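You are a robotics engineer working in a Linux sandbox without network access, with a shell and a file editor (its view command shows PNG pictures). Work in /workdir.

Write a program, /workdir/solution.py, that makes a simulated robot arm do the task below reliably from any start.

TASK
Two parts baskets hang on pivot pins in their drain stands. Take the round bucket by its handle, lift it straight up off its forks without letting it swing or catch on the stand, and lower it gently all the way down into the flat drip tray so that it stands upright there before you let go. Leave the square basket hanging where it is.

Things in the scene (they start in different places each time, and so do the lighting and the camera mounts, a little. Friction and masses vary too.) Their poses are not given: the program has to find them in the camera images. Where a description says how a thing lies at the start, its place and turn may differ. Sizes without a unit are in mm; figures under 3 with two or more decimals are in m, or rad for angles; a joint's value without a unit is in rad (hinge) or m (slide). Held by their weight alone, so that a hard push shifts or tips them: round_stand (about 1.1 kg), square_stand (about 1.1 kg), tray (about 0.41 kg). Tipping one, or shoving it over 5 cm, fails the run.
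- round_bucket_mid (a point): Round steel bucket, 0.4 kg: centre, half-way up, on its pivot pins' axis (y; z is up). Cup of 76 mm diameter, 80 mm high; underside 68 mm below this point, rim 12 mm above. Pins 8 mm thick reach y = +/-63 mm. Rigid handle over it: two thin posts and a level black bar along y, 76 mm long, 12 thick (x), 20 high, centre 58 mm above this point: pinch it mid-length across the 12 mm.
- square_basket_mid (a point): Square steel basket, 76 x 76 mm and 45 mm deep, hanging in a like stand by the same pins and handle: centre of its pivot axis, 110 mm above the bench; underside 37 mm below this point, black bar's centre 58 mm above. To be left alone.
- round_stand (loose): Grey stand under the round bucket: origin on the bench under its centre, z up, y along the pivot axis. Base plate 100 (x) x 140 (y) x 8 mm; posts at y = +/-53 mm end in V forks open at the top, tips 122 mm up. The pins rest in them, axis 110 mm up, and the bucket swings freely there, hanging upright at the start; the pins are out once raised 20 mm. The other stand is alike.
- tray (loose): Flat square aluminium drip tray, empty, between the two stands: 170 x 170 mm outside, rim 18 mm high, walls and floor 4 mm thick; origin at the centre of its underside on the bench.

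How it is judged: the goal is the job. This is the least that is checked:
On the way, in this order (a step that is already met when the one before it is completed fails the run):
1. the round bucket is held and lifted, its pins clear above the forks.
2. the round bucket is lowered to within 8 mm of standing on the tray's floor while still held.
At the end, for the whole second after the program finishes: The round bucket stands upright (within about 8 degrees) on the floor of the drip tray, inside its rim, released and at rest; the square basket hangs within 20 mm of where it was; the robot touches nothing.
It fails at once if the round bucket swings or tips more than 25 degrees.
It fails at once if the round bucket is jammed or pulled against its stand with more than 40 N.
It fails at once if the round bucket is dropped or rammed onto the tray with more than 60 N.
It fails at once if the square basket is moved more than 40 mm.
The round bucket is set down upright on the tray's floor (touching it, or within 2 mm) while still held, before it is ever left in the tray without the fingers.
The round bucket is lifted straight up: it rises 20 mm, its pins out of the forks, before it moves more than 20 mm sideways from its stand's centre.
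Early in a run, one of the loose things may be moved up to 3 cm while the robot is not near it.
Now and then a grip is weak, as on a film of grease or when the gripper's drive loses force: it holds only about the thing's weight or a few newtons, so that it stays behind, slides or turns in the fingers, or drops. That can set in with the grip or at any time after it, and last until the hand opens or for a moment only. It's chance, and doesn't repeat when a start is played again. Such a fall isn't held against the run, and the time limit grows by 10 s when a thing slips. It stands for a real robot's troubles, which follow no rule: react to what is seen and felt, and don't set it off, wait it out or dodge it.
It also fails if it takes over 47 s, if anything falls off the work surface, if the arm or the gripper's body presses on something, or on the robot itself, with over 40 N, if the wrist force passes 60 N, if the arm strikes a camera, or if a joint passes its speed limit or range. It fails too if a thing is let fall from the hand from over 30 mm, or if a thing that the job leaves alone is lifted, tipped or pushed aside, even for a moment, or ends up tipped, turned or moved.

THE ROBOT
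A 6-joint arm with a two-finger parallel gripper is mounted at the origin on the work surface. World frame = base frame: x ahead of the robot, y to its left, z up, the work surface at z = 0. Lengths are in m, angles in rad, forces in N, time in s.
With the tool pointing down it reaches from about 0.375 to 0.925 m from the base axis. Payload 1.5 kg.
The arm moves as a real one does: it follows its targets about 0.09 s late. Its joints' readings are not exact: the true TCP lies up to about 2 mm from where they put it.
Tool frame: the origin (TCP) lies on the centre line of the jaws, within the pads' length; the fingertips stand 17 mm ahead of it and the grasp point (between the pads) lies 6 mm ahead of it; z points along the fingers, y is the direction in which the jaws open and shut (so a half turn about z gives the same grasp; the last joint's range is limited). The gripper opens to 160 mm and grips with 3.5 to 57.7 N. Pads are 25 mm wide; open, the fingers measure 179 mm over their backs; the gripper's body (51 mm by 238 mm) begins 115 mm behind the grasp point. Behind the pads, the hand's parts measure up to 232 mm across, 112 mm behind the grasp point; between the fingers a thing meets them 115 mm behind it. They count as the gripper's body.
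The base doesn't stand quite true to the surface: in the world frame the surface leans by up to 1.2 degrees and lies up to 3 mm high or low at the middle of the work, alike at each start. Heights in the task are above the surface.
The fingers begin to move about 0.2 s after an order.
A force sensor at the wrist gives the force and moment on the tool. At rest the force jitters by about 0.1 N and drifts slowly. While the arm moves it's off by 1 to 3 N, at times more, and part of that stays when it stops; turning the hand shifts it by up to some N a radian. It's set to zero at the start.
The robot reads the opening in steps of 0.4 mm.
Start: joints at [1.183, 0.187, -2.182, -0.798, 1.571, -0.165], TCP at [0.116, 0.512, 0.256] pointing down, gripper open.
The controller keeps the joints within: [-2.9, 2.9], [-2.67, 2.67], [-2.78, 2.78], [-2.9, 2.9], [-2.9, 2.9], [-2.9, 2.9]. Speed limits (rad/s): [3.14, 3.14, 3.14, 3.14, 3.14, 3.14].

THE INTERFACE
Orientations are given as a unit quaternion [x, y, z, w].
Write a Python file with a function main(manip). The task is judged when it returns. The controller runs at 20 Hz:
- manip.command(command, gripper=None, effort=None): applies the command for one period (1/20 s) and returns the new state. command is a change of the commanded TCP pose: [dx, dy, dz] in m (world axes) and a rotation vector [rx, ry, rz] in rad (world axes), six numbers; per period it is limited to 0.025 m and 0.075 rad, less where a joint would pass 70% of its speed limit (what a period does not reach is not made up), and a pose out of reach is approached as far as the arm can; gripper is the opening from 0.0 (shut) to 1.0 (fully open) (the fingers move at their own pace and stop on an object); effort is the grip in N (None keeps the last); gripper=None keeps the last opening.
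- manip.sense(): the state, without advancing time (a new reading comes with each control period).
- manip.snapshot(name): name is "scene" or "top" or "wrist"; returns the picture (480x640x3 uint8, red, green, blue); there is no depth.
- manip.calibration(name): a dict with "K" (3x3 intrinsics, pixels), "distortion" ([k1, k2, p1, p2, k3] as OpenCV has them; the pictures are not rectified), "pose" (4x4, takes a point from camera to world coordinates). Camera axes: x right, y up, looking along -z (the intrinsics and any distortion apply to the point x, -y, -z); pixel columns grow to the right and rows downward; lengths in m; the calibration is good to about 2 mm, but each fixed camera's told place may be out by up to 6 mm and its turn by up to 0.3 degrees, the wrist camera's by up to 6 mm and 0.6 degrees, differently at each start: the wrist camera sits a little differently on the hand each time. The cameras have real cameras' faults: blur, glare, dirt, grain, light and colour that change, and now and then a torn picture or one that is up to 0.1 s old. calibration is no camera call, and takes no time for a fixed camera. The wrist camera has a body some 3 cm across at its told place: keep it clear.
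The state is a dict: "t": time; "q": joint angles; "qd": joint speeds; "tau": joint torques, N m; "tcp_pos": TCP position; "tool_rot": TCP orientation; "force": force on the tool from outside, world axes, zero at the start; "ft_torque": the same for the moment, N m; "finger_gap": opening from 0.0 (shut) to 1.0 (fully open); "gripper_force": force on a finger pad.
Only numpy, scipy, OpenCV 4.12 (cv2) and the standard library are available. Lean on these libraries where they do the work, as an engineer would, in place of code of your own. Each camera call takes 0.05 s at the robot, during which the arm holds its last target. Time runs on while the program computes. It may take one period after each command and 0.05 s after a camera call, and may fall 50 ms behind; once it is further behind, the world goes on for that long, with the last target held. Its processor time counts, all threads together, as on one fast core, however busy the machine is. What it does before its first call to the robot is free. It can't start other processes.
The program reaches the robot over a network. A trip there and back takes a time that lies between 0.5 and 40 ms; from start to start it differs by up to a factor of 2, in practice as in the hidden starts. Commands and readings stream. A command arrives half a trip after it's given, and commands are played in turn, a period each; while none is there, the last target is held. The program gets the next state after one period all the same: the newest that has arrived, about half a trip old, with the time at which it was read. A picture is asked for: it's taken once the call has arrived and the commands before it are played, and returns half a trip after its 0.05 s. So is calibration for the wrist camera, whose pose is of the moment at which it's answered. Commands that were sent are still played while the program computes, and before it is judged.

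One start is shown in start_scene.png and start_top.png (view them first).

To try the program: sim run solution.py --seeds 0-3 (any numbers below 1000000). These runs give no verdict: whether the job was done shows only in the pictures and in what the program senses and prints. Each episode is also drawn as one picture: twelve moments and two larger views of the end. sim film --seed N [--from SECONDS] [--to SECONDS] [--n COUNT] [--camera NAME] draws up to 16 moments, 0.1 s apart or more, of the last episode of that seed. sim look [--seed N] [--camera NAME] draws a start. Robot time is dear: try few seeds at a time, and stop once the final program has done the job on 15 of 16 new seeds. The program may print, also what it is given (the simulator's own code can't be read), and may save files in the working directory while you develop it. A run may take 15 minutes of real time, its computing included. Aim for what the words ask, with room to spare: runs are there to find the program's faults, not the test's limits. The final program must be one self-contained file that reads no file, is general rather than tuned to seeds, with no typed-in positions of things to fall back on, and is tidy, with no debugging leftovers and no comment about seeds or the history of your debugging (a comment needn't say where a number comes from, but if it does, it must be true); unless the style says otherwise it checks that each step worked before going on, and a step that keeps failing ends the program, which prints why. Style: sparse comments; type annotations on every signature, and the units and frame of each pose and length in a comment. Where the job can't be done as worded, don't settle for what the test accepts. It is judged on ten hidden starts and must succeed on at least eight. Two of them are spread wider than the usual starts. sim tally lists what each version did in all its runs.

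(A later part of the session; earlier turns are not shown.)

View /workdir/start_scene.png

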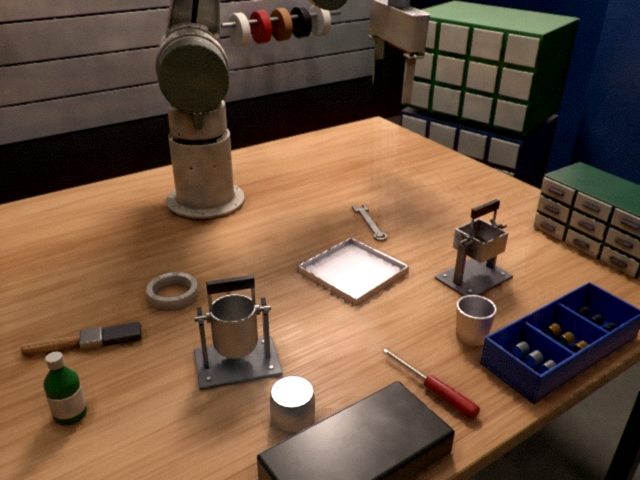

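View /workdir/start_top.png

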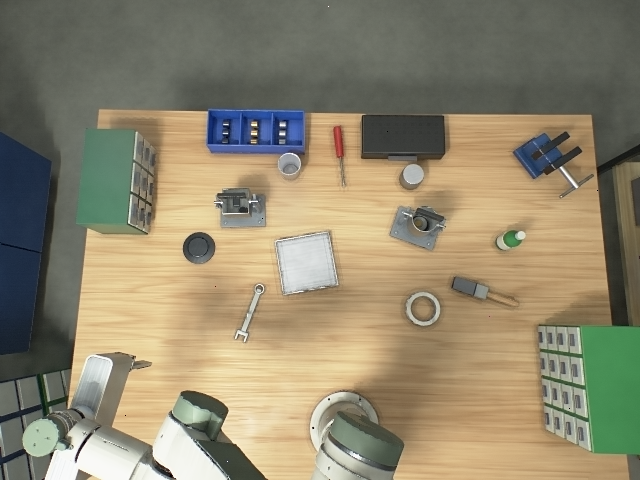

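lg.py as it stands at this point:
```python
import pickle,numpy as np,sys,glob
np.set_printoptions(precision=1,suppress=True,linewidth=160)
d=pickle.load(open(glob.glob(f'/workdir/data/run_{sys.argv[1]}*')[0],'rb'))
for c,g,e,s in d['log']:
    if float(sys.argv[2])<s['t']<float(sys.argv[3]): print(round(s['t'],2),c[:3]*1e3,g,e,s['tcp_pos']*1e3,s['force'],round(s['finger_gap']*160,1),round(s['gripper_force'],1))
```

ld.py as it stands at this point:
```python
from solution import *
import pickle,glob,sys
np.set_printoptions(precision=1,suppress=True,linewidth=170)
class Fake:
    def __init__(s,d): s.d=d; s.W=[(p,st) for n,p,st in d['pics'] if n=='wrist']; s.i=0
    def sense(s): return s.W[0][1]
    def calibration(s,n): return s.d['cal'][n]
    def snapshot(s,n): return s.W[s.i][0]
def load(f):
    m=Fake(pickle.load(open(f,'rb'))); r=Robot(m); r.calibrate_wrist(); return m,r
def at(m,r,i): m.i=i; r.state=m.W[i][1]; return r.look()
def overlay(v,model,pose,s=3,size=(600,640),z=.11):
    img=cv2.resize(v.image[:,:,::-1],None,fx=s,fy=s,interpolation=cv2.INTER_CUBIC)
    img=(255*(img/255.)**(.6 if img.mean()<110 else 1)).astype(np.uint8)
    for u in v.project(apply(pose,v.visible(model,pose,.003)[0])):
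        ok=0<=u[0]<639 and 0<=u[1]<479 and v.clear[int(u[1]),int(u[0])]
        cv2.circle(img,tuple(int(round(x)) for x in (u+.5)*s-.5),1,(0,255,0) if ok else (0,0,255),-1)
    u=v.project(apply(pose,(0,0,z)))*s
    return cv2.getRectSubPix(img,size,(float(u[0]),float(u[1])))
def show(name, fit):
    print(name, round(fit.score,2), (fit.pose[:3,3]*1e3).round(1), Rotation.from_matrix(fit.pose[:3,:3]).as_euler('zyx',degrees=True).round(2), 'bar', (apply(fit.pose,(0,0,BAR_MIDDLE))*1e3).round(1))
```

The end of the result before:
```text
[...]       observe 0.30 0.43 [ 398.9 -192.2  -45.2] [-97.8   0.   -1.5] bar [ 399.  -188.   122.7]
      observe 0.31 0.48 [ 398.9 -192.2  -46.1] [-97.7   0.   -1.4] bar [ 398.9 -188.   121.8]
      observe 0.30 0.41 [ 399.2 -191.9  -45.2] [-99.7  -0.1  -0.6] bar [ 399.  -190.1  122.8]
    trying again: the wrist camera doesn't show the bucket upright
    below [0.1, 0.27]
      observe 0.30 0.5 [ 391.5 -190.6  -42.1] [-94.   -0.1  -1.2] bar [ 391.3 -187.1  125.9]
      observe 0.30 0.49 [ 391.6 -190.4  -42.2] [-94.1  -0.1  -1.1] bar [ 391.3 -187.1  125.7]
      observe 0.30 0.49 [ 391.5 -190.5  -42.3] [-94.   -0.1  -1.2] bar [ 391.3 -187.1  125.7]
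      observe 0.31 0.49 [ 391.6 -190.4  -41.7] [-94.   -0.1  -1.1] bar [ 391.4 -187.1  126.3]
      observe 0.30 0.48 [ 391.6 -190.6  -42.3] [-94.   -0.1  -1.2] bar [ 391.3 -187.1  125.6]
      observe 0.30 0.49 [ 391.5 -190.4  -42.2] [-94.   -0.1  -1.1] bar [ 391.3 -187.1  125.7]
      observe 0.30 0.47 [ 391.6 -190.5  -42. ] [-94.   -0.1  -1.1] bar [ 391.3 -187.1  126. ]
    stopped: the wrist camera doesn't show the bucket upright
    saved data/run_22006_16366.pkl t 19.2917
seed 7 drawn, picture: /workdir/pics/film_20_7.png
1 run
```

```bash
cd /workdir; sim film --seed 7 --from 17 --to 18.6 --n 12; python3 - <<'E'
import pickle,glob,cv2,numpy as np
a=pickle.load(open(glob.glob('data/run_21943*')[0],'rb')); b=pickle.load(open(glob.glob('data/run_22006*')[0],'rb'))
A=[p for n,p,s in a['pics'] if n=='wrist']; B=[p for n,p,s in b['pics'] if n=='wrist']
cv2.imwrite('m.png',np.vstack([np.hstack([A[1],A[3],B[2]]),np.hstack([B[4],B[-1],A[-1]])])[:,:,::-1])
E
python3 lg.py 22006 6 10.5 | awk 'NR%3==0'
```

View /workdir/m.png

```text
picture: /workdir/pics/part_0_7.png
6.12 [0. 0. 0.] None None [ 571.3 -286.1  272.5] [-0.2 -0.3 -0.2] 160.1 0.0
6.27 [0. 0. 0.] None None [ 571.4 -286.1  272.5] [-0.1 -0.2 -0.1] 160.1 0.0
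6.66 [0. 0. 0.] 0.27499999999999997 None [ 571.3 -286.3  272.6] [ 0.  -0.  -0.2] 160.1 0.0
6.81 [ 0. -0. -0.] None None [ 571.3 -286.3  272.6] [-0.2 -0.2 -0.1] 160.1 0.0
6.96 [ 0. -0. -0.] None None [ 571.3 -286.4  272.6] [-0.4 -0.3 -0. ] 139.5 0.0
7.11 [ 0. -0. -0.] None None [ 571.5 -286.6  272.8] [-0.1  0.  -0.2] 109.8 0.0
7.26 [ 0.  -0.1 -0. ] None None [ 571.7 -286.8  272.9] [-0.1 -0.1 -0.1] 79.3 0.0
7.41 [ 0.  -0.1 -0. ] None None [ 571.7 -287.   272.8] [-0.4 -0.2 -0.3] 49.9 0.0
7.56 [ 0.  -0.1 -0. ] None None [ 571.7 -287.2  272.8] [ 0.2 -0.1 -0.2] 44.2 0.0
7.71 [ 0.  -0.1 -0. ] None None [ 571.7 -287.5  272.8] [ 0.2 -0.2 -0.3] 43.8 0.0
7.86 [ 0.  -0.1 -0. ] None None [ 571.8 -287.9  272.8] [ 0.3 -0.  -0. ] 43.8 0.0
8.01 [ 0.  -0.1 -0. ] None None [ 571.7 -288.4  272.8] [-0.4 -0.5  0. ] 43.8 0.0
8.16 [ 0.  -0.1 -0. ] None None [ 571.7 -289.   272.9] [-0.3 -0.1 -0.6] 43.8 0.0
8.31 [ 0.  -0.1 -0. ] None None [ 571.6 -289.7  272.8] [-0.2 -0.4 -0.5] 43.8 0.0
8.46 [ 0.  -0.1 -0. ] None None [ 571.6 -290.2  272.7] [ 0.1  0.1 -0.4] 43.8 0.0
8.61 [ 0.  -0.1 -0. ] None None [ 571.5 -290.5  272.5] [-0.2 -0.2 -0. ] 43.8 0.0
8.76 [ 0.  -0.1 -0. ] None None [ 571.3 -290.6  272.1] [-0.3 -0.7 -0.1] 43.8 0.0
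8.91 [ 0.  -0.1 -0. ] None None [ 571.3 -290.9  271.8] [-0.1 -0.5 -0.4] 43.8 0.0
9.06 [ 0.  -0.1 -0. ] None None [ 571.7 -291.4  272.1] [-0.2 -0.1 -0.4] 43.8 0.0
9.21 [ 0.  -0.1 -0. ] None None [ 571.8 -291.7  272. ] [-0.1 -0.4 -1. ] 43.8 0.0
9.36 [ 0.  -0.1 -0. ] None None [ 571.9 -292.   272. ] [-0.4 -0.2 -0.3] 43.8 0.0
9.51 [ 0.  -0.1 -0. ] None None [ 571.9 -292.2  272. ] [-0.2 -0.4 -0.2] 43.8 0.0
9.66 [ 0.  -0.1 -0. ] None None [ 572.  -292.5  271.9] [-0.5  0.1 -0.1] 43.8 0.0
9.81 [ 0.  -0.1 -0. ] None None [ 572.  -292.6  271.9] [-0.4 -0.5 -0.5] 43.8 0.0
9.96 [ 0. -0. -0.] None None [ 572.1 -292.8  271.9] [-0.3 -0.5  0. ] 43.8 0.0
10.11 [ 0. -0. -0.] None None [ 572.1 -292.9  271.9] [-0.4 -0.1 -0.3] 43.8 0.0
10.26 [ 0. -0. -0.] None None [ 572.1 -292.8  271.9] [-0.5 -0.1 -0.5] 43.8 0.0
10.41 [ 0.  -0.  -0.4] None None [ 572.4 -292.3  271.9] [-0.4 -0.3 -0.2] 43.8 0.0
```

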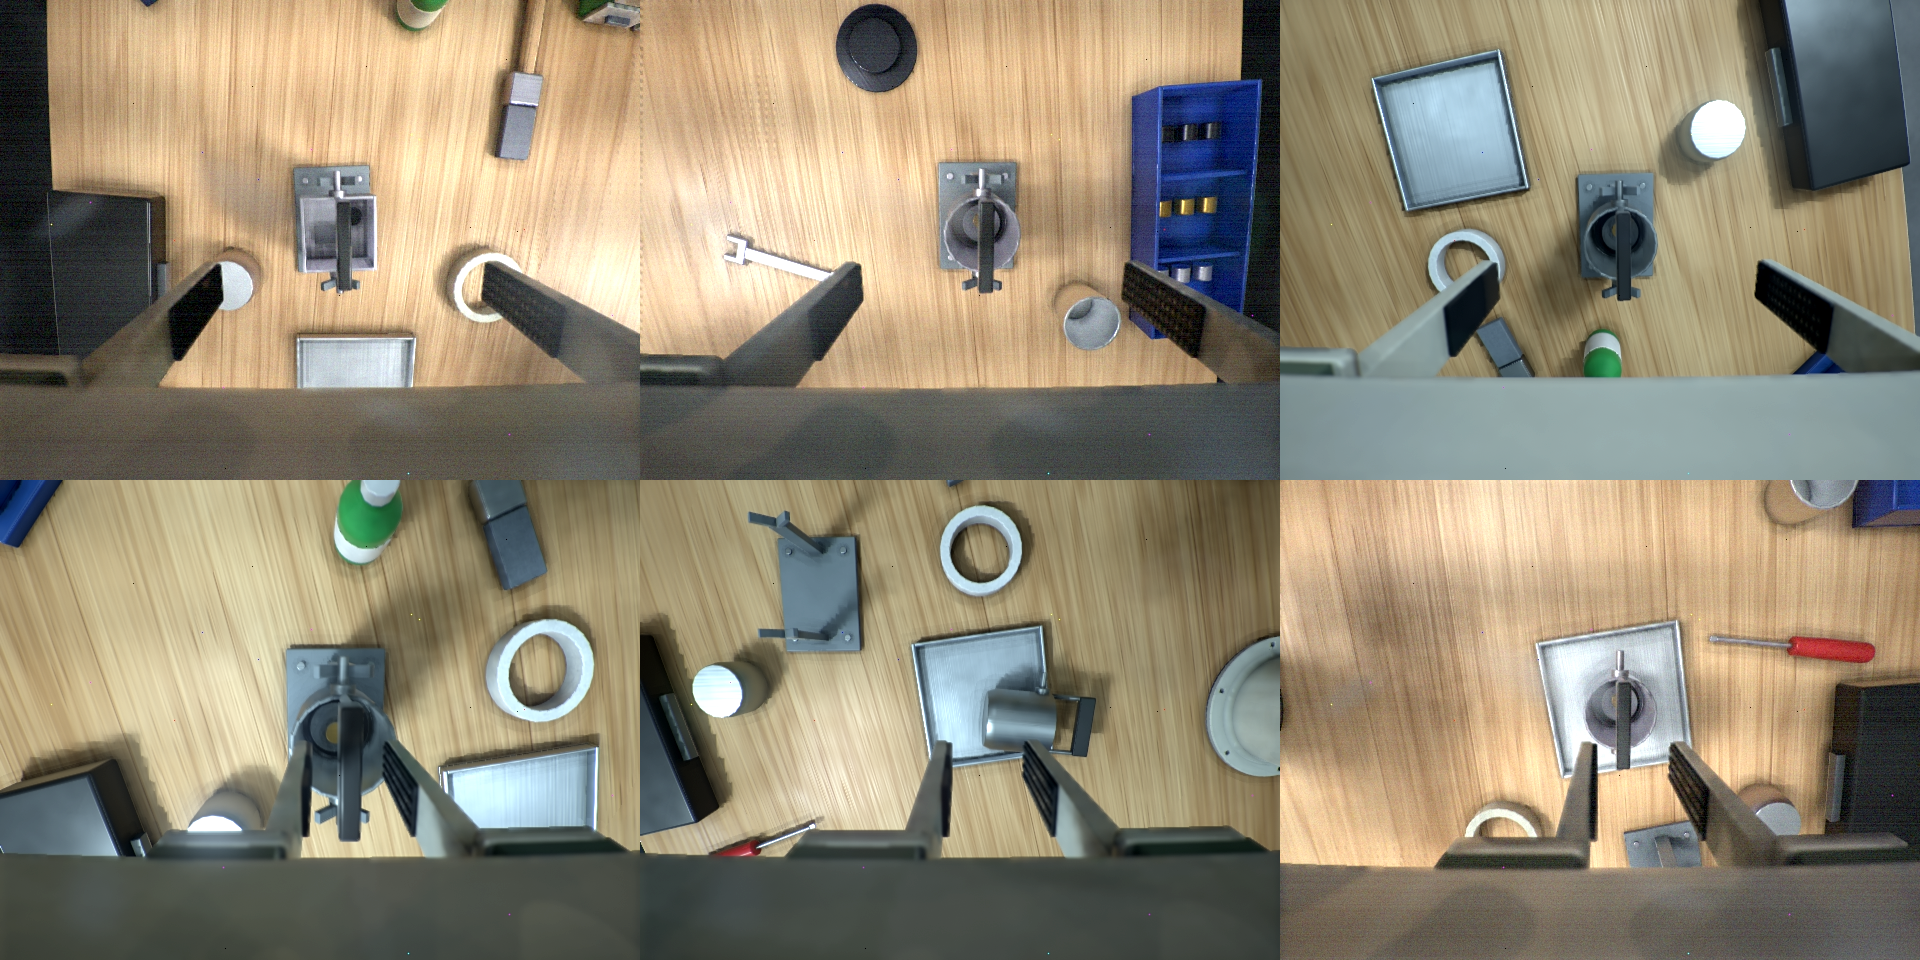

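```bash
cd /workdir; cat > t9.py <<'E'
from ld import *
import io,contextlib
G={'21625':((.6637,.2433,0),10.4,2),'21591':((.5428,-.2934,0),-3.1,2),'21590':((.5362,.3292,0),16.4,2),'21592':((.5931,-.3082,0),-20,2),'21333':((.6418,.3215,0),-15,2),'21337':((.4737,-.3724,0),16.8,2),'21943':((.622,.2977,0),-4,4),'22006':((.573,-.2945,0),-13.6,2)}
S=[.004,.004,.008,.015,.015,.05]; tiles=[]
for k,(p,y,i) in G.items():
    with contextlib.redirect_stdout(io.StringIO()): m,r=load(glob.glob(f'data/run_{k}*')[0])
    v=at(m,r,i); g=pose_of(p,(0,0,np.radians(y+1.5)))
    M=STAND+CLOSE_BUCKET
    for z in (-.012,-.006,0,.006,.012):
        f=v.search(M,turns_of(raised(z)@g,2,2),.008,.001); q=v.refine(M,f.pose,PIVOT,S); show(f'{k} {z:6} {f.score:.3f} {v.search(M,[q.pose],0).score:.3f}',q)
        if k=='22006' and z in(-.006,.006,.012): tiles.append(overlay(v,M,q.pose,4))
    f=v.search(STAND+BAR,turns_of(g,2,2),.008); show('  nocup',v.refine(STAND+BAR,f.pose,PIVOT,S))
cv2.imwrite('m.png',np.hstack(tiles))
E
OPENBLAS_NUM_THREADS=1 python3 t9.py
```

View /workdir/m.png

```text
21625 -0.012 0.446 0.488 0.76 [663.5 243.4  -1.7] [10.7 -0.6  0.2] bar [661.8 242.7 166.3]
21625 -0.006 0.474 0.488 0.76 [663.5 243.4  -1.5] [10.7 -0.6  0.2] bar [661.8 242.7 166.5]
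21625      0 0.487 0.485 0.78 [663.3 243.4  -0.9] [10.8 -0.6  0.1] bar [661.7 243.  167.1]
21625  0.006 0.477 0.485 0.78 [663.3 243.4  -0.7] [10.8 -0.6  0.1] bar [661.7 243.1 167.3]
21625  0.012 0.458 0.482 0.75 [663.3 243.3   0.5] [10.9 -0.6 -0. ] bar [661.6 243.4 168.5]
  nocup 0.84 [663.6 243.4  -1.2] [11.  -0.7  0.1] bar [661.7 243.1 166.8]
21591 -0.012 0.527 0.498 0.74 [ 542.6 -293.9   -3.3] [-2.8 -0.8  0.1] bar [ 540.3 -294.1  164.7]
21591 -0.006 0.517 0.497 0.75 [ 542.6 -293.9   -3. ] [-2.8 -0.8  0.1] bar [ 540.3 -294.2  165. ]
21591      0 0.491 0.503 0.74 [ 542.7 -294.    -2.9] [-3.  -0.8  0.1] bar [ 540.3 -294.1  165.1]
21591  0.006 0.492 0.503 0.75 [ 542.7 -294.    -2.7] [-3.  -0.8  0.1] bar [ 540.3 -294.2  165.2]
21591  0.012 0.449 0.508 0.75 [ 542.8 -294.    -2.7] [-3.2 -0.9  0.1] bar [ 540.2 -294.2  165.2]
  nocup 0.69 [ 541.3 -298.3   11.6] [-3.4 -0.  -0.7] bar [ 541.2 -296.3  179.6]
21590 -0.012 0.564 0.545 0.75 [536.1 329.1  -6.2] [16.7 -0.4  0.1] bar [535.  328.8 161.7]
21590 -0.006 0.544 0.544 0.74 [536.1 329.1  -6.2] [16.7 -0.4  0.1] bar [535.  328.8 161.7]
21590      0 0.512 0.544 0.75 [536.2 329.2  -6.1] [16.7 -0.4  0.1] bar [534.9 328.9 161.9]
21590  0.006 0.482 0.543 0.73 [536.1 329.2  -5.7] [16.7 -0.4  0.1] bar [534.9 328.9 162.3]
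21590  0.012 0.440 0.546 0.77 [536.1 329.2  -5.5] [16.8 -0.5  0.1] bar [534.8 329.  162.4]
  nocup 0.78 [536.2 329.1  -6.4] [16.6 -0.4  0. ] bar [534.9 329.  161.6]
21592 -0.012 0.586 0.538 0.69 [ 593.3 -308.    -5.5] [-19.9  -0.4   0.5] bar [ 592.2 -309.4  162.5]
21592 -0.006 0.570 0.539 0.71 [ 593.3 -308.    -5. ] [-19.9  -0.4   0.4] bar [ 592.2 -309.2  163. ]
21592      0 0.544 0.534 0.72 [ 593.3 -308.    -4. ] [-19.9  -0.4   0.3] bar [ 592.1 -309.   164. ]
21592  0.006 0.533 0.534 0.72 [ 593.4 -308.    -3.5] [-20.   -0.4   0.3] bar [ 592.1 -308.9  164.5]
21592  0.012 0.509 0.537 0.73 [ 593.4 -308.    -3.3] [-20.   -0.4   0.3] bar [ 592.1 -308.7  164.7]
  nocup 0.74 [ 594.1 -308.7   10.5] [-20.3  -0.9  -0.2] bar [ 591.4 -308.2  178.5]
21333 -0.012 0.621 0.606 0.7 [641.4 321.9  -6.2] [-14.9  -0.1   0.3] bar [641.2 321.  161.8]
21333 -0.006 0.628 0.607 0.7 [641.4 321.9  -6. ] [-14.9  -0.1   0.3] bar [641.2 321.1 162. ]
21333      0 0.607 0.605 0.71 [641.4 322.   -5.7] [-14.9  -0.1   0.3] bar [641.2 321.2 162.3]
21333  0.006 0.560 0.604 0.71 [641.4 322.   -5.4] [-14.8  -0.1   0.2] bar [641.2 321.3 162.6]
21333  0.012 0.502 0.604 0.71 [641.4 322.   -5.2] [-14.8  -0.1   0.2] bar [641.2 321.3 162.7]
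  nocup 0.76 [641.4 322.   -5.5] [-14.9  -0.1   0.1] bar [641.3 321.7 162.5]
21337 -0.012 0.491 0.511 0.78 [ 473.7 -372.4   -3.8] [16.9 -0.8  0.2] bar [ 471.5 -373.   164.2]
21337 -0.006 0.491 0.510 0.79 [ 473.8 -372.4   -3.6] [16.8 -0.8  0.2] bar [ 471.5 -373.   164.4]
21337      0 0.496 0.510 0.78 [ 473.8 -372.4   -3.6] [16.8 -0.8  0.2] bar [ 471.5 -373.   164.4]
21337  0.006 0.480 0.512 0.77 [ 473.8 -372.5   -3.1] [16.9 -0.8  0.2] bar [ 471.5 -373.1  164.9]
21337  0.012 0.429 0.513 0.78 [ 473.8 -372.5   -2.9] [16.9 -0.8  0.2] bar [ 471.5 -373.1  165.1]
  nocup 0.77 [ 473.9 -372.5   -4.6] [16.7 -0.8  0.1] bar [ 471.5 -372.8  163.4]
21943 -0.012 0.469 0.466 0.72 [621.9 297.5  -3.9] [-4.  -0.3  0.1] bar [620.9 297.1 164.1]
21943 -0.006 0.475 0.466 0.72 [622.  297.6  -3.5] [-4.  -0.4  0.1] bar [620.9 297.2 164.5]
21943      0 0.460 0.465 0.75 [621.9 297.8  -2.9] [-4.1 -0.3  0.1] bar [620.8 297.4 165.1]
21943  0.006 0.439 0.464 0.74 [621.9 298.1  -2.1] [-4.2 -0.4  0.2] bar [620.8 297.5 165.9]
21943  0.012 0.400 0.461 0.73 [621.9 298.3  -1.5] [-4.5 -0.4  0.2] bar [620.8 297.6 166.5]
  nocup 0.72 [622.9 298.6   0.2] [-4.7 -0.7  0.1] bar [620.9 298.4 168.2]
22006 -0.012 0.517 0.557 0.82 [ 575.5 -294.9   -3.6] [-13.8  -0.8  -0.2] bar [ 573.1 -294.3  164.4]
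22006 -0.006 0.531 0.557 0.81 [ 575.5 -294.9   -3.5] [-13.8  -0.8  -0.2] bar [ 573.1 -294.3  164.5]
22006      0 0.526 0.557 0.82 [ 575.5 -294.9   -3.3] [-13.8  -0.8  -0.2] bar [ 573.1 -294.2  164.7]
22006  0.006 0.510 0.558 0.82 [ 575.5 -294.8   -3.1] [-13.8  -0.8  -0.2] bar [ 573.1 -294.2  164.9]
22006  0.012 0.480 0.508 0.7 [ 573.  -294.3    7.4] [-13.7  -0.   -0.6] bar [ 572.9 -292.5  175.4]
  nocup 0.76 [ 572.7 -294.1   10.1] [-13.9  -0.1  -0.5] bar [ 572.6 -292.5  178.1]
```

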